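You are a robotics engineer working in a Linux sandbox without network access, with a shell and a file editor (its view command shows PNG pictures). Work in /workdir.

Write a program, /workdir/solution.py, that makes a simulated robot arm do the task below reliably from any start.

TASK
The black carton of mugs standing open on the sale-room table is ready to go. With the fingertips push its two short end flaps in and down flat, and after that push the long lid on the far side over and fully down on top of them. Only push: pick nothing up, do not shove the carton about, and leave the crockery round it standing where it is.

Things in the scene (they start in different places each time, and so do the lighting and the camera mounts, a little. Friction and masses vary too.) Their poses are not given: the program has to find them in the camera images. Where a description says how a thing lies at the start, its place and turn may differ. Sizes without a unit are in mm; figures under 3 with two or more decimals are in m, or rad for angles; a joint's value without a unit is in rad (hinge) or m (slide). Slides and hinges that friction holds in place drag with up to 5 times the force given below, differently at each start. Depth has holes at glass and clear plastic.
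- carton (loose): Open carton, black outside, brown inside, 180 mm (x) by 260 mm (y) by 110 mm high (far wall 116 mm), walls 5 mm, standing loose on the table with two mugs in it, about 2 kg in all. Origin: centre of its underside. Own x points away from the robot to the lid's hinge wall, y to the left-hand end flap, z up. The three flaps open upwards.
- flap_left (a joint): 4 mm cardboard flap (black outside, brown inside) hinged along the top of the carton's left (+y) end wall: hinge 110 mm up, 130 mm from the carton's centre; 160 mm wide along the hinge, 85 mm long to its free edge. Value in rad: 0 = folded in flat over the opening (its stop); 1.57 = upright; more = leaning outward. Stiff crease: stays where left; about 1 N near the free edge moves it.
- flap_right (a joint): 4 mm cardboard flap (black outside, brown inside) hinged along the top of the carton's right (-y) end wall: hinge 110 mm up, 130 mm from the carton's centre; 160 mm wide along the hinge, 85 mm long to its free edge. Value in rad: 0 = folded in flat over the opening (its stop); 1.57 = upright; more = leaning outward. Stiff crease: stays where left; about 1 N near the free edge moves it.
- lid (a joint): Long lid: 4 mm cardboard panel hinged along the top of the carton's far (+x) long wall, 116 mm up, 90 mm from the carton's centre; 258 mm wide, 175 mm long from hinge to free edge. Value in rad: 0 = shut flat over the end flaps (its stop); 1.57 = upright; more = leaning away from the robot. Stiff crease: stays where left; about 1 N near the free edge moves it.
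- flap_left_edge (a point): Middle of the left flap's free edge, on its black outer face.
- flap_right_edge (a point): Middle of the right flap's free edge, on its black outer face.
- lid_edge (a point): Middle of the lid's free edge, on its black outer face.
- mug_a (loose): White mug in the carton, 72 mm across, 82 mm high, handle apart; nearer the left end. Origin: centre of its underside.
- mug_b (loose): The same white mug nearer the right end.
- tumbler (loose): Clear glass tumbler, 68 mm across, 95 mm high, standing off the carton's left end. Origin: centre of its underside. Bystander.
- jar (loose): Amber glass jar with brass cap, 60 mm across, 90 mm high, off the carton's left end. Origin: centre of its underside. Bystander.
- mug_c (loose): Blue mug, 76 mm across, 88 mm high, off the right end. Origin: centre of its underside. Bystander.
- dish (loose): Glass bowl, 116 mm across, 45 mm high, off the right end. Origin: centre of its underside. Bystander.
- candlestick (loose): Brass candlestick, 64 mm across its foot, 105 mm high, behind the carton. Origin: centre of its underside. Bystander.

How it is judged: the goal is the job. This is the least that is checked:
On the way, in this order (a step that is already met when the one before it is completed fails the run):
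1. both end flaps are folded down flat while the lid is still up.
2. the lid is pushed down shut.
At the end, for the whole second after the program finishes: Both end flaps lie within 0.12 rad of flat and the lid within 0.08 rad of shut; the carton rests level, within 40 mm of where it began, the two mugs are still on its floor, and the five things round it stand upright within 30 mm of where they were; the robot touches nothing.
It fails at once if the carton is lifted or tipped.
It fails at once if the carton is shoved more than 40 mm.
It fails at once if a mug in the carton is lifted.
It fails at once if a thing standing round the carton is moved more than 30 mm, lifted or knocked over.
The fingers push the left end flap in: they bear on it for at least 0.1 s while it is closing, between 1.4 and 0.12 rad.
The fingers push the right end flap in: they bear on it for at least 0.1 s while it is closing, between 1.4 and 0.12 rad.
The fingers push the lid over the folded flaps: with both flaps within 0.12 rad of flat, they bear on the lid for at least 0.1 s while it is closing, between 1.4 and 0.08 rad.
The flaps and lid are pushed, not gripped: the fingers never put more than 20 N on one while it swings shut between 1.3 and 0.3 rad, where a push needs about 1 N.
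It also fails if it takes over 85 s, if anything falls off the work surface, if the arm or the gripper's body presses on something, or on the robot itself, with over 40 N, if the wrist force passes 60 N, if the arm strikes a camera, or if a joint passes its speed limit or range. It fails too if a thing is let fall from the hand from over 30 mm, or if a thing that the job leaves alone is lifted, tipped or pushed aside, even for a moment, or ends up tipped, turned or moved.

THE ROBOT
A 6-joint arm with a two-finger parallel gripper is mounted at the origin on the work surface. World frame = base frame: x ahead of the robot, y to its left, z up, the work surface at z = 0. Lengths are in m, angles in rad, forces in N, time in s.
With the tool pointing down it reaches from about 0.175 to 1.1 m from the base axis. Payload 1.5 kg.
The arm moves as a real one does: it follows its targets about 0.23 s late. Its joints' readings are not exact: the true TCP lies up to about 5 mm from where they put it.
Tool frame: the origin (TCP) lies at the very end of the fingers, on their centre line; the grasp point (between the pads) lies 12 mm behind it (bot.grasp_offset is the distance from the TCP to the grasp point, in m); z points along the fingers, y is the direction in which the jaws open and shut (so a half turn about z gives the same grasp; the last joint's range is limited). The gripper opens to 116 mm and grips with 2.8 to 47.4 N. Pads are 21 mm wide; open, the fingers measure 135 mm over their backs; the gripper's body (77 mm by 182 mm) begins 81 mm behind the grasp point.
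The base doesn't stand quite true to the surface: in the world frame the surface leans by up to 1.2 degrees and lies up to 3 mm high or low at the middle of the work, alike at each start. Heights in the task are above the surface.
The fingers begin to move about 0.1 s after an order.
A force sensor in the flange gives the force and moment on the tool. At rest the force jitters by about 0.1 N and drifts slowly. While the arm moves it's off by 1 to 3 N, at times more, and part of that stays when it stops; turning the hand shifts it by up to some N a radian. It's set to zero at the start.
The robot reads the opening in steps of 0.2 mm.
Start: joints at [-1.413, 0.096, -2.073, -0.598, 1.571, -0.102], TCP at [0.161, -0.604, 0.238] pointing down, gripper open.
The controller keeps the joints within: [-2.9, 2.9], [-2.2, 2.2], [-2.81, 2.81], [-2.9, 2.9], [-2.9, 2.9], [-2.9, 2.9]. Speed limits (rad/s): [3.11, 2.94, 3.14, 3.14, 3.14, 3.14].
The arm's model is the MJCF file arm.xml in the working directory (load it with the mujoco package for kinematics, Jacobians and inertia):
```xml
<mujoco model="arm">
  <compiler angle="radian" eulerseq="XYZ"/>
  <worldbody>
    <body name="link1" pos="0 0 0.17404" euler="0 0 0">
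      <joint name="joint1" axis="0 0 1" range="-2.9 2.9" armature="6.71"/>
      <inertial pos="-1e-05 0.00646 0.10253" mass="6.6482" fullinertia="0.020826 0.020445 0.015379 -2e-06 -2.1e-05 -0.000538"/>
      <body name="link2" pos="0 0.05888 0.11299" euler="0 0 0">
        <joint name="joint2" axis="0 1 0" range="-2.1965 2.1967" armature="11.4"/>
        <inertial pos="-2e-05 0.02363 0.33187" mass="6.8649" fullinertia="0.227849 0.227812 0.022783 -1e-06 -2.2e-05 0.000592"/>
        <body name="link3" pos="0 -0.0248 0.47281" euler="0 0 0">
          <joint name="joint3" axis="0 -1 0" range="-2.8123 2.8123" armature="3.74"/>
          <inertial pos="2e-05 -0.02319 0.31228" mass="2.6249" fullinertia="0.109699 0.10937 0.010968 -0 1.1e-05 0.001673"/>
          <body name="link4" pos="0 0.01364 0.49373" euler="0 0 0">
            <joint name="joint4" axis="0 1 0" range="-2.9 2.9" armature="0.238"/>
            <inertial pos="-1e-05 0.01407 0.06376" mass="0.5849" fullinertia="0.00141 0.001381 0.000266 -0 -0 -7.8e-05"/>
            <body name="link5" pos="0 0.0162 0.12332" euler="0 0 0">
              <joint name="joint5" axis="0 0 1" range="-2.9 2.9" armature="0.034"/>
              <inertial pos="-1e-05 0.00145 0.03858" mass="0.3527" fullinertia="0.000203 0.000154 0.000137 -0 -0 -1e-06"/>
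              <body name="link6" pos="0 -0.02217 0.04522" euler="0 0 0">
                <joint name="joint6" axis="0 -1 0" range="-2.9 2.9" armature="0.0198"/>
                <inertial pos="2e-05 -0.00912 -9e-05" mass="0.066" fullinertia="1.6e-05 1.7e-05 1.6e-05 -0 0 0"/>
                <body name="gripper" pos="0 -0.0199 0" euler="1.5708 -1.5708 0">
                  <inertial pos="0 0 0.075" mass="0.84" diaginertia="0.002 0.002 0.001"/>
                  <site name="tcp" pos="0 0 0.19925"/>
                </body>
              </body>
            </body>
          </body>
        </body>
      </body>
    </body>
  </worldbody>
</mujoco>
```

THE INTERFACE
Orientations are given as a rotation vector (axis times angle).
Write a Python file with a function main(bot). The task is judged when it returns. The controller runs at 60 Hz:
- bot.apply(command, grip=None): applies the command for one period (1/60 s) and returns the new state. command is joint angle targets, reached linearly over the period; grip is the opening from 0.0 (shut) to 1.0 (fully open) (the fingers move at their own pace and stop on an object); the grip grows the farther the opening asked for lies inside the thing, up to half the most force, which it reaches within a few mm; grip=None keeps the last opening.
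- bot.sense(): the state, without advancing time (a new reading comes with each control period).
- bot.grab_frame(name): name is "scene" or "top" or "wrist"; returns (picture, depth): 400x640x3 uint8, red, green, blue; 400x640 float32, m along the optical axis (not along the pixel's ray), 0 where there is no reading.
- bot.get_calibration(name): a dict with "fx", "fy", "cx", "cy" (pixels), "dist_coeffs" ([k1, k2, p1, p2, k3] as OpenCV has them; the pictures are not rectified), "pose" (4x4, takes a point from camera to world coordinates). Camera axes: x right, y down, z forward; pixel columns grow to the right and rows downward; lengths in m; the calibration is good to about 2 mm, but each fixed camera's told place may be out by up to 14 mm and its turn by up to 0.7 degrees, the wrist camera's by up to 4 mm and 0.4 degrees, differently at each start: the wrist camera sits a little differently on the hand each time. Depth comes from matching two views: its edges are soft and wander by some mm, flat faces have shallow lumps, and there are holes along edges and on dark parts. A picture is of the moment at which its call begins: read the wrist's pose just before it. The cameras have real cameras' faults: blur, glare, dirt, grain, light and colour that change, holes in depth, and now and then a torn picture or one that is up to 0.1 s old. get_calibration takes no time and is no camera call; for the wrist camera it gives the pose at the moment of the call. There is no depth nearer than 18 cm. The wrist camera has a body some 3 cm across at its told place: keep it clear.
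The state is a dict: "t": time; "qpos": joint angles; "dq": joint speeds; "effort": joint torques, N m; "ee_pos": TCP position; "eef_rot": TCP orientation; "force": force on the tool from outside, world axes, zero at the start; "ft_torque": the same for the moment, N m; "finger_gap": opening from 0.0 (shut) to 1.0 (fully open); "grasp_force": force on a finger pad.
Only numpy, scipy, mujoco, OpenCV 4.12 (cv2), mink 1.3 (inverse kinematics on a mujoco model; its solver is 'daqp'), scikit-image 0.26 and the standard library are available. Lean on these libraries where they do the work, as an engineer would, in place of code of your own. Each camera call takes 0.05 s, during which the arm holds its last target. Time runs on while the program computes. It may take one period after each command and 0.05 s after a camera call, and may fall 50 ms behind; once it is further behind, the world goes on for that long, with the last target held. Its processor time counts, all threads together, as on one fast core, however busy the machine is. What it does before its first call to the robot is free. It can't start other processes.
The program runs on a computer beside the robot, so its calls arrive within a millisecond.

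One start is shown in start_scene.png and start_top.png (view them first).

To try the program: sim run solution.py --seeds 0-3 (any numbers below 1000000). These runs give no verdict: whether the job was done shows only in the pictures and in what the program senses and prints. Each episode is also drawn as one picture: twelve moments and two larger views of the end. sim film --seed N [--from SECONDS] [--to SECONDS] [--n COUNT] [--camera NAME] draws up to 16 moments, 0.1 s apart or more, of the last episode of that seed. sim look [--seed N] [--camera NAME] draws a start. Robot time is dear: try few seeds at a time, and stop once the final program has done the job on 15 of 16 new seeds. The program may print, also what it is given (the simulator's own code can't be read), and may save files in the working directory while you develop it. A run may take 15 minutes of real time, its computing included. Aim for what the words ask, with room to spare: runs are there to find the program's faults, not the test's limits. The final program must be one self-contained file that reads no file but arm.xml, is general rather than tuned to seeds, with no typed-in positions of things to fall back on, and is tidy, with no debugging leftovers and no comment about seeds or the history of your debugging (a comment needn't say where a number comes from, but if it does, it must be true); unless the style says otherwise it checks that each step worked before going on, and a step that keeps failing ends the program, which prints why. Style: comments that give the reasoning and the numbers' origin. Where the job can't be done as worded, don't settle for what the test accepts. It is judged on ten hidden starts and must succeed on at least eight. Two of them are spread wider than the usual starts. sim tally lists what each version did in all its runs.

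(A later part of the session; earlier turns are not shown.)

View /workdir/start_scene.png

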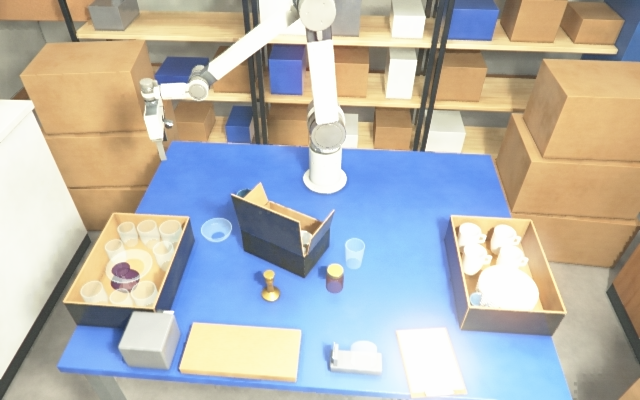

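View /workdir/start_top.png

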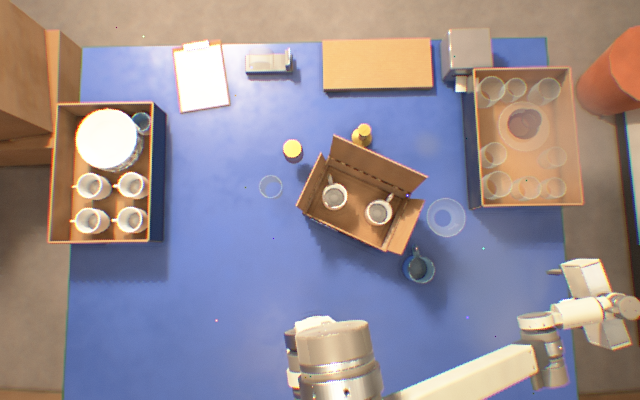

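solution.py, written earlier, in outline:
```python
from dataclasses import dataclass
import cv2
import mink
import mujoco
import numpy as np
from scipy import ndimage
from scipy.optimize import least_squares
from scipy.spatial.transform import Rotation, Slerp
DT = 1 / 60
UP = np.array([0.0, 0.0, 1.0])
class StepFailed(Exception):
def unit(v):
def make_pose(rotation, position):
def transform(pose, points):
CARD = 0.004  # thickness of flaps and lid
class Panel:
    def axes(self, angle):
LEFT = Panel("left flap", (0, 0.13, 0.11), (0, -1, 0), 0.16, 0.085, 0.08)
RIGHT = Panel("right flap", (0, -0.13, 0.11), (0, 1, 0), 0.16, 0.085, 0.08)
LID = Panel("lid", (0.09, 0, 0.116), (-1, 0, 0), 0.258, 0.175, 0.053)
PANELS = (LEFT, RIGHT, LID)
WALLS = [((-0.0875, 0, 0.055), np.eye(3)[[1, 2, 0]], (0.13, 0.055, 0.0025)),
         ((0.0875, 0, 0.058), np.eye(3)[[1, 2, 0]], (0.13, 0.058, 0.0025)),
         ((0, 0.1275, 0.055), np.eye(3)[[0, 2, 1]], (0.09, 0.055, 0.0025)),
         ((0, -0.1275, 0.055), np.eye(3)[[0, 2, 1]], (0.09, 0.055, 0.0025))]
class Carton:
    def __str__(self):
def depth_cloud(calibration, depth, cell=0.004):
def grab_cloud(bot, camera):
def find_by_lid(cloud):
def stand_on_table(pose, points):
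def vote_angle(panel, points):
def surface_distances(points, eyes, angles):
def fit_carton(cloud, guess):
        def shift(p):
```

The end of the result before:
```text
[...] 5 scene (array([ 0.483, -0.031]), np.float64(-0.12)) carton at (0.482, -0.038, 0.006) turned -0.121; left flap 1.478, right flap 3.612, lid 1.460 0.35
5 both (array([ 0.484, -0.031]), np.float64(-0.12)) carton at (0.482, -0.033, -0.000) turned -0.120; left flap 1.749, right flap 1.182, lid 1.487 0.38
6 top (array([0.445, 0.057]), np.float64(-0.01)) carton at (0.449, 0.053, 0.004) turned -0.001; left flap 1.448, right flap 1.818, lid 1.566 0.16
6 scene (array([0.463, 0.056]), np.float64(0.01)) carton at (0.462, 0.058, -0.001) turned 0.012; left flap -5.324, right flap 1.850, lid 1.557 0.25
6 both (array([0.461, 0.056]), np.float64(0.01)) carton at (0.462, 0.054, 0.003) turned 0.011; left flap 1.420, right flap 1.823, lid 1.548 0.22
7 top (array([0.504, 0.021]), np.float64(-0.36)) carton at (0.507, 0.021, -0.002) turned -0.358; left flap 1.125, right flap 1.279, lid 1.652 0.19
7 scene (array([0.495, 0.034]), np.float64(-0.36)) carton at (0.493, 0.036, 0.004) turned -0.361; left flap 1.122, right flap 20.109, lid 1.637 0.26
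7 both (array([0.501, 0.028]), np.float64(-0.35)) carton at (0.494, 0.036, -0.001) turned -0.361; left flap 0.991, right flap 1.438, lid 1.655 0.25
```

```bash
cd /workdir; cat >> solution.py <<'E'


# ------------------------------------------------------------------------- arm

class Arm:
    """Moves the TCP through world poses, watching the wrist force."""

    JOINT_LIMITS = np.array([2.9, 2.19, 2.81, 2.9, 2.9, 2.9]) - 0.03
    JOINT_SPEED = 1.2  # rad/s, well under half the slowest joint's limit
    TURN_SPEED = 1.0   # rad/s of the tool
    RAMP = 21          # periods (0.35 s) over which a move gathers and loses speed

    def __init__(self, bot):
        self.bot = bot
        model = mujoco.MjModel.from_xml_path("arm.xml")
        self.configuration = mink.Configuration(model)
        self.task = mink.FrameTask("tcp", "site", position_cost=1.0, orientation_cost=0.3)
        self.target = np.array(bot.sense()["qpos"])

    def tcp_pose(self, joints):
        self.configuration.update(joints)
        return self.configuration.get_transform_frame_to_world("tcp", "site").as_matrix()

    def solve(self, pose, seed):
        self.configuration.update(seed)
        self.task.set_target(mink.SE3.from_matrix(pose))
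        for _ in range(30):
            if np.linalg.norm(self.task.compute_error(self.configuration)) < 1e-4:
                joints = self.configuration.q
                if (abs(joints) < self.JOINT_LIMITS).all():
                    return joints
                break
            velocity = mink.solve_ik(self.configuration, [self.task], 1.0, "daqp", damping=1e-6)
            self.configuration.integrate_inplace(velocity, 1.0)
        raise StepFailed(f"the arm cannot reach {pose[:3, 3].round(3)}")

    def plan(self, waypoints, start):
        """Joint targets, one per period, along straight lines through (pose, speed) pairs."""
        joints, times, last = [start], [0.0], self.tcp_pose(start)
        for pose, speed in waypoints:
            turns = Rotation.from_matrix([last[:3, :3], pose[:3, :3]])
            turn, step = (turns[0].inv() * turns[1]).magnitude(), pose[:3, 3] - last[:3, 3]
            length = np.linalg.norm(step)
            count = 1 + int(max(length / 0.02, turn / 0.1))
            duration = max(length / speed, turn / self.TURN_SPEED, 1e-6) / count
            shares = np.arange(1, count + 1) / count
            for share, rotation in zip(shares, Slerp([0, 1], turns)(shares).as_matrix()):
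                joints.append(self.solve(make_pose(rotation, last[:3, 3] + share * step), joints[-1]))
                swing = abs(joints[-1] - joints[-2]).max()
                times.append(times[-1] + max(duration, swing / self.JOINT_SPEED))
            last = pose
        pad = self.RAMP // 2 * DT
        ticks = np.arange(-pad, times[-1] + pad + DT, DT)
        path = np.column_stack([np.interp(ticks, times, q) for q in np.transpose(joints)])
        return ndimage.uniform_filter1d(path, self.RAMP, axis=0, mode="nearest")

    def run(self, path, force_limit):
        """Follow a path with the jaws shut.  True if a force above the limit cut it short."""
        rest = np.array(self.bot.sense()["force"])
        over = 0
        for self.target in path:
            state = self.bot.apply(self.target, grip=0.0)
            over = over + 1 if np.linalg.norm(state["force"] - rest) > force_limit else 0
            if over >= 3:  # three readings in a row: not a spike
                return True
        return False

    def move(self, *waypoints):
        """A move through free space, ending at rest."""
        # 25 N is far above the sensor's error and still well below the 40 N allowed.
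        if self.run(self.plan(waypoints, self.target), force_limit=25.0):
            raise StepFailed("the hand met something on its way")
        self.hold(0.5)  # twice the arm's lag

    def hold(self, seconds):
        for _ in range(round(seconds / DT)):
            self.bot.apply(self.target, grip=0.0)


# ------------------------------------------------------------------------ task

FAST, NEAR, SWING, PRESS = 0.35, 0.15, 0.06, 0.008  # m/s
CLEAR = 0.35        # TCP height for travel: 60 mm over the upright lid
TIP = 0.010         # half the size of the closed fingertips (21 mm by 19 mm)
STANDOFF = 0.025    # gap to a panel before the push; camera and TCP errors add up to about 10 mm
STOP_FORCE = 12.0   # N: above the stiffest crease (6 N) plus sensor error (3 N), below the 20 N allowed
ATTEMPTS = 3
LAST_START = 67.0   # s: a push and the look after it take about 15 s of the 85 s allowed


def hand_pose(position, stem):
    """TCP pose in the carton frame; stem points from the fingertips to the wrist.

    The jaws lie along the carton's y, which keeps the wide side of the gripper's
    body parallel to the lid.  The wrist camera is then on the +x side.
    """
    z = -unit(np.asarray(stem, float))
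    x = unit(np.cross([0, 1, 0], z))
    return make_pose(np.column_stack([x, np.cross(z, x), z]), position)


def survey(arm, guess):
    """Measure the carton with the wrist camera from the left and from the right.

    A flap that is edge-on in one view shows a face in the other.
    """
    side = np.sign(transform(np.linalg.inv(guess), arm.tcp_pose(arm.target)[:3, 3])[1]) or 1.0
    clouds = []
    for y in (side, -side):
        # Tipping the hand forward brings the lid's top into the picture.
        arm.move((guess @ hand_pose([-0.10, 0.07 * y, CLEAR + 0.02], [-0.2, 0.22 * y, 1]), FAST))
        clouds.append(grab_cloud(arm.bot, "wrist"))
    carton = fit_carton(np.vstack(clouds), guess)
    print(f"{arm.bot.sense()['t']:5.1f} s: {carton}")
    return carton


def push_waypoints(carton, panel):
    """The approach and the stroke that shut a panel, as world (pose, speed) pairs."""
    start = max(carton.angles[panel], 0.2)
    if panel is LID:
        # Pushing near the free edge needs least force.  Sliding a little towards the
        # hinge makes the fingers' friction hold the carton down while the push is level.
        radii, offset, dodge = (0.158, 0.138), 0.0, 0.0
    else:
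        # The camera sticks out 94 mm towards the lid, 178 mm above the TCP.  So push the
        # flap's near half, and lean back if need be to keep 30 mm from the lid's top.
        radii, offset = (0.068, 0.066), -0.045
        lid_x = LID.hinge[0] - LID.length * np.cos(carton.angles[LID])
        dodge = np.clip((offset + 0.094 + 0.03 - lid_x) / 0.178, 0.0, 0.3)
    # The hand leans 0.35 rad further out than the panel so that only the tips touch,
    # and comes upright as the panel shuts.  At 0.7 rad its body still clears the crockery.
    lean = np.clip(start + 0.35 - np.pi / 2, 0.0, 0.7)

    def tips_on(angle, gap=0.0, withdrawn=0.0):
        share = angle / start
        _, along, outward = panel.axes(angle)
        _, stem, behind = panel.axes(np.pi / 2 + lean * share)
        stem = unit(stem - [dodge, 0, 0])
        radius = np.interp(share, [0.4, 1], radii[::-1])
        touch = panel.hinge + radius * along + (CARD + gap) * outward + [offset, 0, 0]
        return hand_pose(touch + TIP * behind + withdrawn * stem, stem)

    above = tips_on(start, STANDOFF, 0.06)
    overhead = above.copy()
    overhead[2, 3] = max(CLEAR, above[2, 3])
    approach = [(overhead, FAST), (above, FAST), (tips_on(start, STANDOFF), NEAR)]
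    # The last 10 mm, and up to 12 mm more for errors, are slow: the lagging arm
    # then goes on only 2 mm after the stop is felt.
    slow_from = 0.010 / radii[1]
    stroke = [(tips_on(angle), SWING) for angle in np.linspace(start, slow_from, 20)]
    stroke += [(tips_on(0.0), PRESS), (tips_on(0.0, -0.012), PRESS)]
    return [[(carton.pose @ pose, speed) for pose, speed in part] for part in (approach, stroke)]


def push(arm, carton, panel):
    """Swing a panel down to its stop and lift the hand clear."""
    approach, stroke = push_waypoints(carton, panel)
    arm.move(*approach)
    stopped = arm.run(arm.plan(stroke, arm.target), STOP_FORCE)
    print(f"{arm.bot.sense()['t']:5.1f} s: pushed the {panel.name},",
          "felt it stop" if stopped else "felt no stop")
    # Leave along the fingers, which takes the load off at once, then straight up.
    off = arm.tcp_pose(arm.target)
    off[:3, 3] -= 0.04 * off[:3, 2]
    clear = off.copy()
    clear[2, 3] = max(CLEAR, off[2, 3])
    arm.run(arm.plan([(off, NEAR), (clear, FAST)], arm.target), np.inf)


def shut_panel(arm, carton, panel):
    """Push a panel until the camera sees it shut; returns the carton as last seen."""
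    for _ in range(ATTEMPTS):
        if arm.bot.sense()["t"] > LAST_START:
            raise StepFailed(f"no time is left to push the {panel.name}")
        push(arm, carton, panel)
        carton = survey(arm, carton.pose)
        if carton.angles[panel] < panel.shut:
            return carton
    raise StepFailed(f"the {panel.name} stays open at {carton.angles[panel]:.2f} rad")


def locate(bot):
    """Rough carton pose from either fixed camera; the scene camera sees the lid face-on."""
    for camera in ("scene", "top") * ATTEMPTS:
        pose = find_by_lid(grab_cloud(bot, camera))
        if pose is not None:
            return pose
    raise StepFailed("the fixed cameras see no raised lid")


def main(bot):
    arm = Arm(bot)
    try:
        guess = locate(bot)
        raised = arm.tcp_pose(arm.target)
        raised[2, 3] = CLEAR + 0.02
        arm.move((raised, FAST))
        carton = survey(arm, guess)
        for panel in (RIGHT, LEFT, LID):
            carton = shut_panel(arm, carton, panel)
        print("The carton is shut.")
    except StepFailed as reason:
        print(f"Stopped: {reason}.")
E
cat > t2.py <<'E'
from solution import *
import pickle,time
d=pickle.load(open('data/c0.pkl','rb'))
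class B:
    def sense(s): return d['s']
arm=Arm(B()); T=arm.tcp_pose(arm.target); print(T, np.linalg.inv(T)@d['wrist'][0][0]['pose'])
import itertools
for x,y,yaw in itertools.product((.38,.42,.6),(-.15,0,.15),(-.8,0,.6)):
    P=make_pose(Rotation.from_rotvec(yaw*UP).as_matrix(),[x,y,0]); c=Carton(P,{LEFT:2.0,RIGHT:2.0,LID:1.42})
    q=arm.target; out=[]
    try:
        T=arm.tcp_pose(q);T[2,3]=.37
        V=[(P@hand_pose([-.1,.07*s,.37],[-.2,.22*s,1]),FAST) for s in(-1,1)]
        t=time.time();p=arm.plan([(T,FAST)]+V,q);q=p[-1];out.append((len(p)//6,abs(p[:,2]).max().round(2),round(time.time()-t,2)))
        for pn in PANELS:
            a,s=push_waypoints(c,pn);p=arm.plan(a+s,q);out.append((len(p)//6,abs(p[:,2]).max().round(2),abs(p[:,5]).max().round(2)))
    except StepFailed as e: out.append(e)
    print(x,y,yaw,str(out).replace('np.float64',''))
E
python t2.py
```

```text
[[ 2.56930609e-01 -9.66429828e-01 -2.23548795e-04  1.60439269e-01]
 [-9.66428676e-01 -2.56930650e-01  1.50172598e-03 -6.03593601e-01]
 [-1.50874932e-03 -1.69795405e-04 -9.99998847e-01  2.37720892e-01]
 [ 0.00000000e+00  0.00000000e+00  0.00000000e+00  1.00000000e+00]] [[-8.49845563e-04 -9.64012010e-01 -2.65857335e-01  7.91070878e-02]
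 [ 9.99999155e-01 -1.08079704e-03  7.22404294e-04 -5.27481942e-03]
 [-9.83744236e-04 -2.65856497e-01  9.64012114e-01 -1.78172160e-01]
 [ 0.00000000e+00  0.00000000e+00  0.00000000e+00  1.00000000e+00]]
0.38 -0.15 -0.8 [StepFailed('the arm cannot reach [ 0.256 -0.145  0.37 ]')]
0.38 -0.15 0 [(31, (2.56), 0.03), StepFailed('the arm cannot reach [ 0.286 -0.062  0.368]')]
0.38 -0.15 0.6 [(27, (2.55), 0.02), StepFailed('the arm cannot reach [0.208 0.012 0.35 ]')]
0.38 0 -0.8 [StepFailed('the arm cannot reach [ 0.248 -0.055  0.37 ]')]
0.38 0 0 [StepFailed('the arm cannot reach [0.28  0.018 0.37 ]')]
0.38 0 0.6 [(29, (2.58), 0.03), StepFailed('the arm cannot reach [0.236 0.073 0.361]')]
0.38 0.15 -0.8 [StepFailed('the arm cannot reach [0.24  0.018 0.37 ]')]
0.38 0.15 0 [StepFailed('the arm cannot reach [0.28 0.08 0.37]')]
0.38 0.15 0.6 [StepFailed('the arm cannot reach [0.268 0.137 0.37 ]')]
0.42 -0.15 -0.8 [StepFailed('the arm cannot reach [ 0.295 -0.145  0.37 ]')]
0.42 -0.15 0 [(31, (2.53), 0.03), StepFailed('the arm cannot reach [ 0.326 -0.062  0.368]')]
0.42 -0.15 0.6 [(27, (2.54), 0.03), StepFailed('the arm cannot reach [0.248 0.012 0.35 ]')]
0.42 0 -0.8 [StepFailed('the arm cannot reach [ 0.279 -0.072  0.37 ]')]
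0.42 0 0 [StepFailed('the arm cannot reach [0.32 0.   0.37]')]
0.42 0 0.6 [(29, (2.57), 0.03), StepFailed('the arm cannot reach [0.27  0.091 0.359]')]
0.42 0.15 -0.8 [StepFailed('the arm cannot reach [ 0.269 -0.002  0.37 ]')]
0.42 0.15 0 [StepFailed('the arm cannot reach [0.316 0.061 0.37 ]')]
0.42 0.15 0.6 [StepFailed('the arm cannot reach [0.298 0.151 0.37 ]')]
0.6 -0.15 -0.8 [StepFailed('the arm cannot reach [ 0.436 -0.193  0.37 ]')]
0.6 -0.15 0 [StepFailed('the arm cannot reach [ 0.5   -0.097  0.37 ]')]
0.6 -0.15 0.6 [(28, (2.34), 0.04), (69, (2.74), (2.65)), (74, (2.34), (2.11)), (78, (2.34), (2.38))]
0.6 0 -0.8 [StepFailed('the arm cannot reach [ 0.418 -0.099  0.37 ]')]
0.6 0 0 [StepFailed('the arm cannot reach [ 0.5   -0.035  0.37 ]')]
0.6 0 0.6 [(30, (2.38), 0.03), StepFailed('the arm cannot reach [0.439 0.126 0.354]')]
0.6 0.15 -0.8 [StepFailed('the arm cannot reach [ 0.396 -0.03   0.37 ]')]
0.6 0.15 0 [StepFailed('the arm cannot reach [0.483 0.045 0.37 ]')]
0.6 0.15 0.6 [(33, (2.32), 0.04), StepFailed('the arm cannot reach [0.467 0.187 0.366]')]
```

```bash
cd /workdir; sed -i 's/np.cross(\[0, 1, 0\], z)/np.cross([0, -1, 0], z)/' solution.py; python t2.py
```

```text
[[ 2.56930609e-01 -9.66429828e-01 -2.23548795e-04  1.60439269e-01]
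 [-9.66428676e-01 -2.56930650e-01  1.50172598e-03 -6.03593601e-01]
 [-1.50874932e-03 -1.69795405e-04 -9.99998847e-01  2.37720892e-01]
 [ 0.00000000e+00  0.00000000e+00  0.00000000e+00  1.00000000e+00]] [[-8.49845563e-04 -9.64012010e-01 -2.65857335e-01  7.91070878e-02]
 [ 9.99999155e-01 -1.08079704e-03  7.22404294e-04 -5.27481942e-03]
 [-9.83744236e-04 -2.65856497e-01  9.64012114e-01 -1.78172160e-01]
 [ 0.00000000e+00  0.00000000e+00  0.00000000e+00  1.00000000e+00]]
0.38 -0.15 -0.8 [(28, (2.53), 0.02), (68, (2.68), (1.14)), StepFailed('the arm cannot reach [ 0.267 -0.197  0.168]')]
0.38 -0.15 0 [(26, (2.56), 0.02), StepFailed('the arm cannot reach [ 0.335 -0.024  0.171]')]
0.38 -0.15 0.6 [(32, (2.55), 0.02), StepFailed('the arm cannot reach [0.208 0.012 0.293]')]
0.38 0 -0.8 [(33, (2.57), 0.03), (68, (2.66), (1.34)), StepFailed('the arm cannot reach [ 0.187 -0.119  0.188]')]
0.38 0 0 [(31, (2.53), 0.04), StepFailed('the arm cannot reach [0.335 0.079 0.135]')]
0.38 0 0.6 [(32, (2.58), 0.03), StepFailed('the arm cannot reach [0.215 0.155 0.188]')]
0.38 0.15 -0.8 [(38, (2.56), 0.05), (68, (2.53), (1.49)), StepFailed('the arm cannot reach [0.195 0.037 0.176]')]
0.38 0.15 0 [(34, (2.53), 0.04), (68, (2.69), (1.12)), StepFailed('the arm cannot reach [0.335 0.052 0.159]')]
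0.38 0.15 0.6 [(33, (2.54), 0.04), StepFailed('the arm cannot reach [0.298 0.19  0.135]')]
0.42 -0.15 -0.8 [(27, (2.51), 0.03), (68, (2.6), (1.13)), (76, (2.76), (0.86)), (78, (2.63), (0.76))]
0.42 -0.15 0 [(26, (2.53), 0.03), (70, (2.74), (0.57)), (72, (2.62), (1.25)), (79, (2.63), (0.53))]
0.42 -0.15 0.6 [(32, (2.54), 0.04), StepFailed('the arm cannot reach [0.248 0.012 0.312]')]
0.42 0 -0.8 [(32, (2.56), 0.05), (68, (2.58), (1.32)), StepFailed('the arm cannot reach [ 0.227 -0.119  0.188]')]
0.42 0 0 [(30, (2.5), 0.03), (68, (2.74), (0.88)), (74, (2.74), (1.13)), (78, (2.69), (0.2))]
0.42 0 0.6 [(31, (2.57), 0.02), StepFailed('the arm cannot reach [0.255 0.155 0.188]')]
0.42 0.15 -0.8 [(37, (2.55), 0.03), (68, (2.46), (1.47)), StepFailed('the arm cannot reach [0.219 0.025 0.218]')]
0.42 0.15 0 [(33, (2.5), 0.04), (68, (2.62), (1.07)), (75, (2.74), (0.92)), (78, (2.63), (0.63))]
0.42 0.15 0.6 [(32, (2.52), 0.03), (69, (2.73), (0.65)), (73, (2.64), (1.22)), (79, (2.63), (0.44))]
0.6 -0.15 -0.8 [(28, (2.34), 0.03), (68, (2.2), (1.1)), (72, (2.53), (0.78)), (78, (2.25), (0.78))]
0.6 -0.15 0 [(26, (2.3), 0.03), (67, (2.36), (0.4)), (72, (2.3), (1.05)), (78, (2.3), (0.37))]
0.6 -0.15 0.6 [(31, (2.34), 0.02), (69, (2.74), (1.03)), (74, (2.34), (1.4)), (78, (2.34), (1.03))]
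0.6 0 -0.8 [(31, (2.4), 0.04), (69, (2.18), (1.26)), (73, (2.75), (1.04)), (78, (2.27), (1.04))]
0.6 0 0 [(29, (2.28), 0.03), (67, (2.36), (0.68)), (72, (2.36), (0.9)), (78, (2.3), (0.12))]
0.6 0 0.6 [(31, (2.38), 0.04), (68, (2.6), (0.7)), (72, (2.38), (1.28)), (78, (2.38), (0.75))]
0.6 0.15 -0.8 [(35, (2.44), 0.05), (70, (2.09), (1.39)), StepFailed('the arm cannot reach [0.399 0.025 0.275]')]
0.6 0.15 0 [(33, (2.35), 0.04), (68, (2.27), (0.88)), (72, (2.36), (0.68)), (78, (2.26), (0.43))]
0.6 0.15 0.6 [(33, (2.32), 0.05), (68, (2.4), (0.39)), (72, (2.32), (1.12)), (78, (2.32), (0.49))]
```

```bash
cd /workdir; python - <<'E'
s=open('solution.py').read()
s=s.replace('''2.9, 2.9, 2.9]) - 0.03''','''2.9, 2.9, 2.9]) - 0.05''')
s=s.replace('''def push_waypoints(carton, panel):
    """The approach and the stroke that shut a panel, as world (pose, speed) pairs."""''','''def push_waypoints(carton, panel, most_lean, lid_gap):
    """The approach and the stroke that shut a panel, as world (pose, speed) pairs."""''')
s=s.replace("to keep 30 mm from the lid's top.","to keep lid_gap from the lid's top.").replace("0.094 + 0.03 - lid_x","0.094 + lid_gap - lid_x")
s=s.replace('''shuts.  At 0.7 rad its body still clears the crockery.''','shuts.').replace("np.pi / 2, 0.0, 0.7)","np.pi / 2, 0.0, most_lean)")
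s=s.replace('''ATTEMPTS = 3
''','''# (most lean of the hand, gap from wrist camera to lid), best first.  At 0.7 rad the
# gripper's body still clears the crockery; close to the base the elbow needs less lean.
POSTURES = ((0.7, 0.03), (0.4, 0.03), (0.2, 0.03), (0.0, 0.03), (0.0, 0.02), (0.0, 0.01))
ATTEMPTS = 3
''')
s=s.replace('''def push(arm, carton, panel):''','''def reachable_push(arm, carton, panel):
    """Approach and stroke in the best posture that the joints allow throughout."""
    for posture in POSTURES:
        approach, stroke = push_waypoints(carton, panel, *posture)
        try:
            arm.plan(approach + stroke, arm.target)
        except StepFailed:
            continue
        return approach, stroke
    raise StepFailed(f"the {panel.name} is out of the arm's reach")


def push(arm, carton, panel):''')
s=s.replace('''    approach, stroke = push_waypoints(carton, panel)
''','''    approach, stroke = reachable_push(arm, carton, panel)
''')
open('solution.py','w').write(s)
E
cat > mkdev.sh <<'E'
sed 's/^def main(bot)/def real_main(bot)/' solution.py > dev.py
cat >> dev.py <<'F'

class Spy:
    def __init__(s,b): s.b=b; s.log=[]; s.frames=[]
    def __getattr__(s,n): return getattr(s.b,n)
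    def apply(s,c,grip=None):
        r=s.b.apply(c,grip=grip); s.log.append(np.r_[r['t'],r['ee_pos'],r['force'],r['qpos'],c]); return r
    def grab_frame(s,n):
        c=s.b.get_calibration(n); r=s.b.grab_frame(n); s.frames.append((n,c,r[0],r[1])); return r
def main(bot):
    import pickle,os
    s=Spy(bot)
    try: real_main(s)
    finally:
        k=len([f for f in os.listdir('data') if f[0]=='r']); print('log',k)
        pickle.dump((np.array(s.log),s.frames),open(f'data/r{k}.pkl','wb'))
F
E
sh mkdev.sh; sim run dev.py --seeds 3
```

```text
seed 3: ran (38.27 s, 0.7 s of it while the program computed)
  peaks (forces smoothed over 0.04 s; joint_speed as a share of its limit): {'wrist_N': 36.13, 'joint_speed': 0.38}
  printed:
      5.5 s: carton at (0.532, 0.009, -0.001) turned -0.080; left flap 1.641, right flap 1.850, lid 1.474
     11.8 s: pushed the right flap, felt it stop
     15.8 s: carton at (0.532, 0.010, -0.001) turned -0.081; left flap 1.627, right flap 0.007, lid 1.476
     21.5 s: pushed the left flap, felt it stop
     25.5 s: carton at (0.532, 0.010, -0.001) turned -0.080; left flap 0.009, right flap 0.006, lid 1.476
     32.9 s: pushed the lid, felt it stop
     37.0 s: carton at (0.530, 0.010, -0.001) turned -0.082; left flap 0.135, right flap 0.141, lid 0.009
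    The carton is shut.
    log 0
seed 3 drawn, picture: /workdir/pics/film_9_3.png
1 run
```

View /workdir/pics/film_9_3.png

```bash
cd /workdir; cat > pl.py <<'E'
import pickle,sys,numpy as np
np.set_printoptions(precision=4,suppress=True,linewidth=150)
L,F=pickle.load(open(f'data/r{sys.argv[1]}.pkl','rb'))
for a,b,st in eval(sys.argv[2]):
    for r in L[(L[:,0]>a)&(L[:,0]<b)][::st]: print(f'{r[0]:.2f}',r[1:4],r[4:7].round(1))
    print()
E
python pl.py 0 "[(7.5,11.4,12),(11.4,12.4,2),(27.5,32.5,12),(32.5,33.5,2)]"
```

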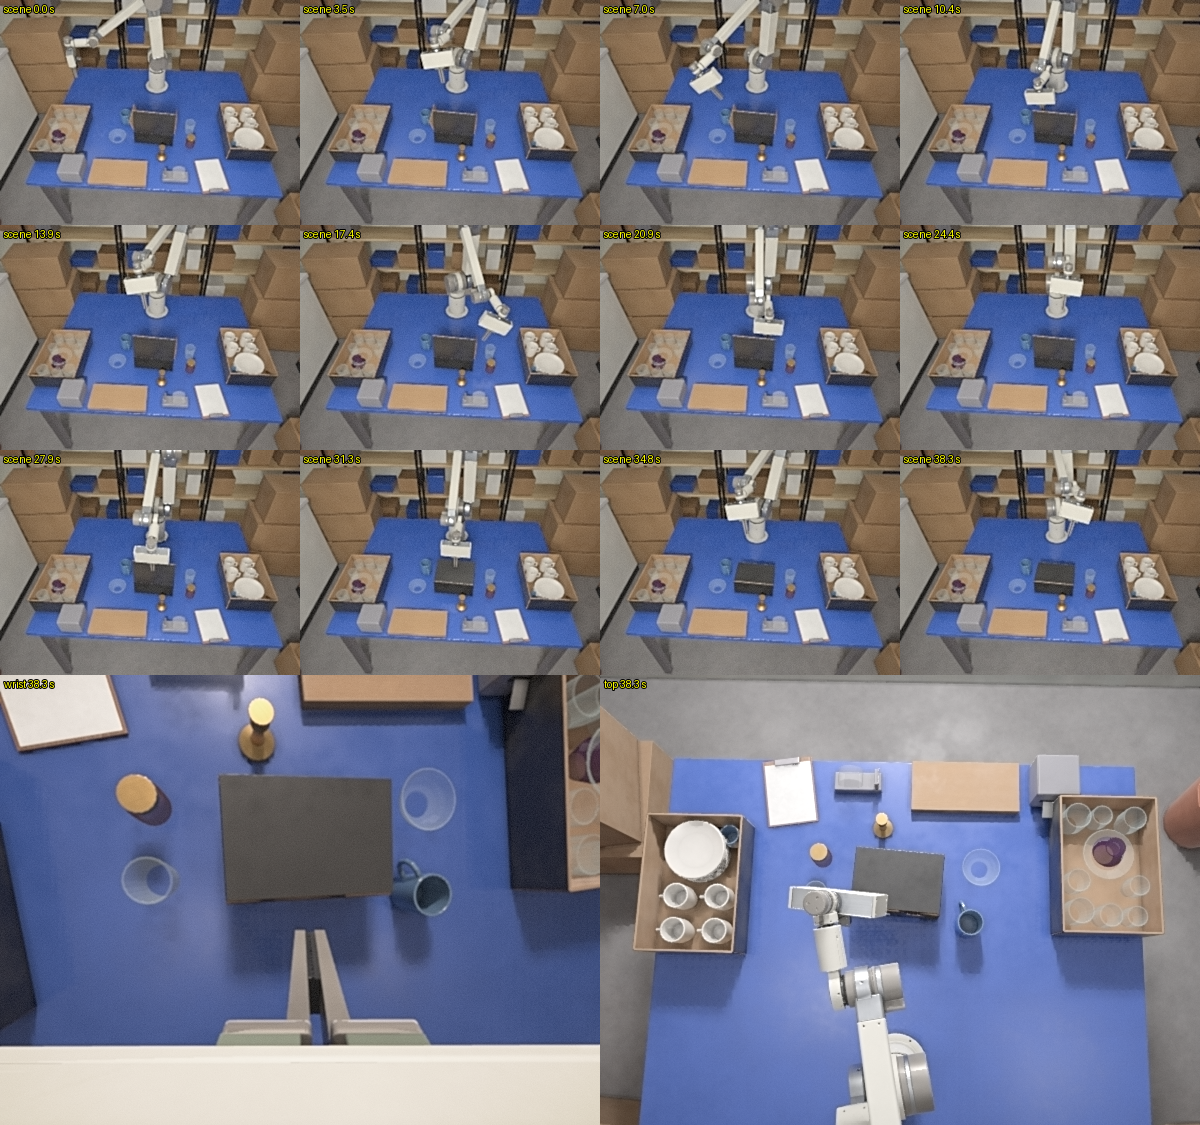

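```text
7.51 [ 0.4718 -0.1841  0.1764] [-0.2 -0.2 -0.7]
7.71 [ 0.4718 -0.1748  0.1643] [-1.3 -0.4  0. ]
7.91 [ 0.4717 -0.1722  0.1615] [-1.2 -0.6  0.1]
8.11 [ 0.4715 -0.1715  0.1607] [-1.1 -0.7  0.5]
8.31 [ 0.4714 -0.1704  0.1602] [-1.4 -0.8  0.3]
8.51 [ 0.4713 -0.1645  0.1593] [-0.9 -0.9 -0.5]
8.71 [ 0.4725 -0.1548  0.1638] [-1.  -0.4 -0.5]
8.91 [ 0.4738 -0.1439  0.1679] [-1.3 -5.5 -1. ]
9.11 [ 0.4748 -0.1326  0.1706] [-3.  -4.7  2.5]
9.31 [ 0.4759 -0.1204  0.1711] [-4.2 -4.8  4.1]
9.51 [ 0.4769 -0.1085  0.1693] [-2.7 -3.8  4.8]
9.71 [ 0.4778 -0.0972  0.1653] [-4.2 -2.8  5. ]
9.91 [ 0.4785 -0.0872  0.1601] [-2.6 -4.   2.2]
10.11 [ 0.4793 -0.0788  0.1541] [-3.5 -4.3  0.4]
10.31 [ 0.48   -0.0712  0.1448] [-5.3 -4.1  2.3]
10.51 [ 0.4804 -0.0655  0.1344] [-5.  -2.7  3.2]
10.71 [ 0.4806 -0.0624  0.1249] [-2.4 -2.9  2.5]
10.91 [ 0.4806 -0.0617  0.1208] [-2.9 -1.3  3.7]
11.11 [ 0.4806 -0.0615  0.1188] [-2.6 -0.2  3.4]
11.31 [ 0.4806 -0.0613  0.1171] [-2.1  0.2  2.9]

11.41 [ 0.4806 -0.0612  0.1163] [-2.   0.4  3.3]
11.44 [ 0.4806 -0.0612  0.116 ] [-2.3  0.4  3.1]
11.47 [ 0.4807 -0.0612  0.1157] [-2.4  0.4  3. ]
11.51 [ 0.4806 -0.0611  0.1154] [-2.1  0.3  3.2]
11.54 [ 0.4807 -0.0612  0.1152] [-2.2  0.   3.7]
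11.57 [ 0.4806 -0.0611  0.1149] [-2.4  0.3  3.8]
11.61 [ 0.4807 -0.0611  0.1147] [-1.9  0.2  3.7]
11.64 [ 0.4807 -0.0611  0.1145] [-1.9 -0.2  3.9]
11.68 [ 0.4806 -0.061   0.1142] [-2.1 -0.5  4. ]
11.71 [ 0.4807 -0.0611  0.1139] [-2.2  0.1  4.4]
11.74 [ 0.4807 -0.061   0.1137] [-3.5  0.5  6.8]
11.78 [ 0.4808 -0.061   0.1136] [-5.9  0.6 10.1]
11.81 [ 0.4809 -0.061   0.1134] [-8.2  1.4 12.6]
11.84 [ 0.481  -0.0609  0.1133] [-9.8  2.  15.4]
11.88 [ 0.4811 -0.0609  0.1132] [-11.4   2.3  18.5]
11.91 [ 0.4811 -0.0609  0.113 ] [-13.    2.8  20.9]
11.94 [ 0.4811 -0.0609  0.1129] [-15.    3.7  23.7]
11.97 [ 0.4811 -0.0609  0.1128] [-15.8   3.6  25. ]
12.01 [ 0.4811 -0.0609  0.1128] [-15.6   3.3  25. ]
12.04 [ 0.4811 -0.0609  0.1128] [-15.7   3.4  25. ]
12.07 [ 0.4811 -0.0609  0.1128] [-15.3   3.1  24.8]
12.11 [ 0.4811 -0.0609  0.113 ] [-13.9   3.   20.2]
12.14 [ 0.4809 -0.0609  0.1133] [-5.5 -0.  10.9]
12.18 [ 0.4804 -0.0609  0.1139] [ 1.1 -0.6  1.7]
12.21 [ 0.4792 -0.0606  0.1145] [-1.3 -0.1 -0.3]
12.24 [ 0.4778 -0.0601  0.1157] [-1.2 -0.2 -1.1]
12.28 [ 0.4765 -0.0598  0.1176] [-1.1  0.1 -0.5]
12.31 [ 0.4752 -0.0594  0.1203] [-1.7  0.1 -1. ]
12.34 [ 0.4741 -0.0592  0.1238] [-1.6 -0.5 -1.2]
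12.38 [ 0.4734 -0.059   0.1283] [-1.8  0.8 -1.3]

27.52 [0.6435 0.0009 0.2738] [-1.5 -0.1 -0.9]
27.72 [0.6431 0.0009 0.273 ] [-0.9 -0.8  0.2]
27.92 [0.6388 0.0013 0.2689] [-0.3  0.3 -0.8]
28.12 [0.6293 0.0023 0.2699] [-0.4 -0.9 -0.6]
28.32 [0.6181 0.0033 0.27  ] [ 2.4 -0.4 -0.5]
28.52 [0.6074 0.0042 0.2682] [ 1.9 -0.1  2.7]
28.72 [0.5954 0.0054 0.2637] [ 0.9 -0.2  2.5]
28.92 [0.5842 0.0065 0.2586] [ 0.4 -0.5  2.3]
29.12 [0.5736 0.0075 0.2529] [ 0.5 -1.1  3.3]
29.32 [0.5636 0.0083 0.2463] [0.  0.2 4.6]
29.52 [0.5541 0.0084 0.2389] [-0.3 -0.1  3.3]
29.72 [0.5453 0.0087 0.2309] [-0.6  0.1  3.6]
29.92 [0.5371 0.0093 0.222 ] [ 1.1 -0.8  4.2]
30.12 [0.5298 0.0099 0.2126] [-0.7 -0.2  4.3]
30.32 [0.5232 0.0105 0.2025] [-1.6 -1.6  3.6]
30.52 [0.5171 0.011  0.1922] [-2. -0.  3.]
30.72 [0.5113 0.0114 0.1826] [-1.2 -0.5  4.3]
30.92 [0.5068 0.0117 0.1741] [ 0.3 -1.7  3. ]
31.12 [0.5016 0.012  0.1611] [-0.9 -2.7  2.8]
31.32 [0.498  0.0123 0.1489] [-0.5 -3.1  2.3]
31.52 [0.4956 0.0127 0.1375] [ 0.8 -1.6  2. ]
31.72 [0.4942 0.0131 0.1298] [ 1.7 -1.9  2.6]
31.92 [0.494  0.0131 0.1268] [ 1.4 -1.3  1.7]
32.12 [0.4939 0.0131 0.1251] [ 1.1 -1.6  2.6]
32.32 [0.4937 0.0131 0.1233] [ 1.2 -1.6  2.2]

32.52 [0.4935 0.0131 0.1217] [ 0.9 -1.4  2.3]
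32.55 [0.4935 0.0131 0.1214] [ 0.7 -1.5  2.1]
32.58 [0.4935 0.0132 0.1211] [ 1.2 -1.5  2.1]
32.62 [0.4934 0.0131 0.1208] [ 1.5 -1.6  2.4]
32.65 [0.4934 0.0131 0.1206] [ 1.2 -1.3  2.7]
32.68 [0.4934 0.0132 0.1203] [ 1.8 -1.2  3.2]
32.72 [0.4934 0.0132 0.1201] [ 1.3 -1.1  2.9]
32.75 [0.4934 0.0132 0.1198] [ 1.4 -0.8  3.2]
32.78 [0.4934 0.0131 0.1196] [ 1.3 -1.1  3.3]
32.82 [0.4935 0.0131 0.1193] [-0.8  0.3  7.1]
32.85 [0.4935 0.0131 0.1192] [-5.7  1.8 13.2]
32.88 [0.4935 0.0131 0.119 ] [-8.9  2.4 17.8]
32.92 [0.4936 0.013  0.119 ] [-11.7   2.8  22. ]
32.95 [0.4936 0.0131 0.1189] [-14.1   2.8  25.5]
32.98 [0.4936 0.013  0.1188] [-16.7   3.3  28.4]
33.02 [0.4937 0.013  0.1187] [-18.7   3.6  31.4]
33.05 [0.4937 0.013  0.1187] [-18.5   3.6  31.7]
33.08 [0.4937 0.013  0.1187] [-18.3   3.7  31.9]
33.12 [0.4937 0.013  0.1187] [-18.3   3.9  32. ]
33.15 [0.4936 0.013  0.1187] [-17.7   3.5  30.1]
33.18 [0.4936 0.013  0.1189] [-11.7   3.1  19.3]
33.22 [0.4933 0.013  0.1193] [2.7 1.6 3.5]
33.25 [0.492  0.0131 0.1195] [-0.6  0.5 -0.8]
33.28 [0.4905 0.0133 0.1201] [-0.9 -0.2 -1.1]
33.32 [0.4891 0.0134 0.1214] [-0.7 -1.5  0.2]
33.35 [0.4876 0.0136 0.1235] [-1.  -1.9 -0.7]
33.38 [0.4864 0.0137 0.1266] [-1.5 -0.7 -1.6]
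33.42 [0.4858 0.0138 0.1307] [-0.7 -0.8 -1.7]
33.45 [0.4857 0.0138 0.1359] [-0.7 -0.8 -1.4]
33.48 [0.4859 0.0138 0.1419] [-2.5 -1.1 -0.8]
```

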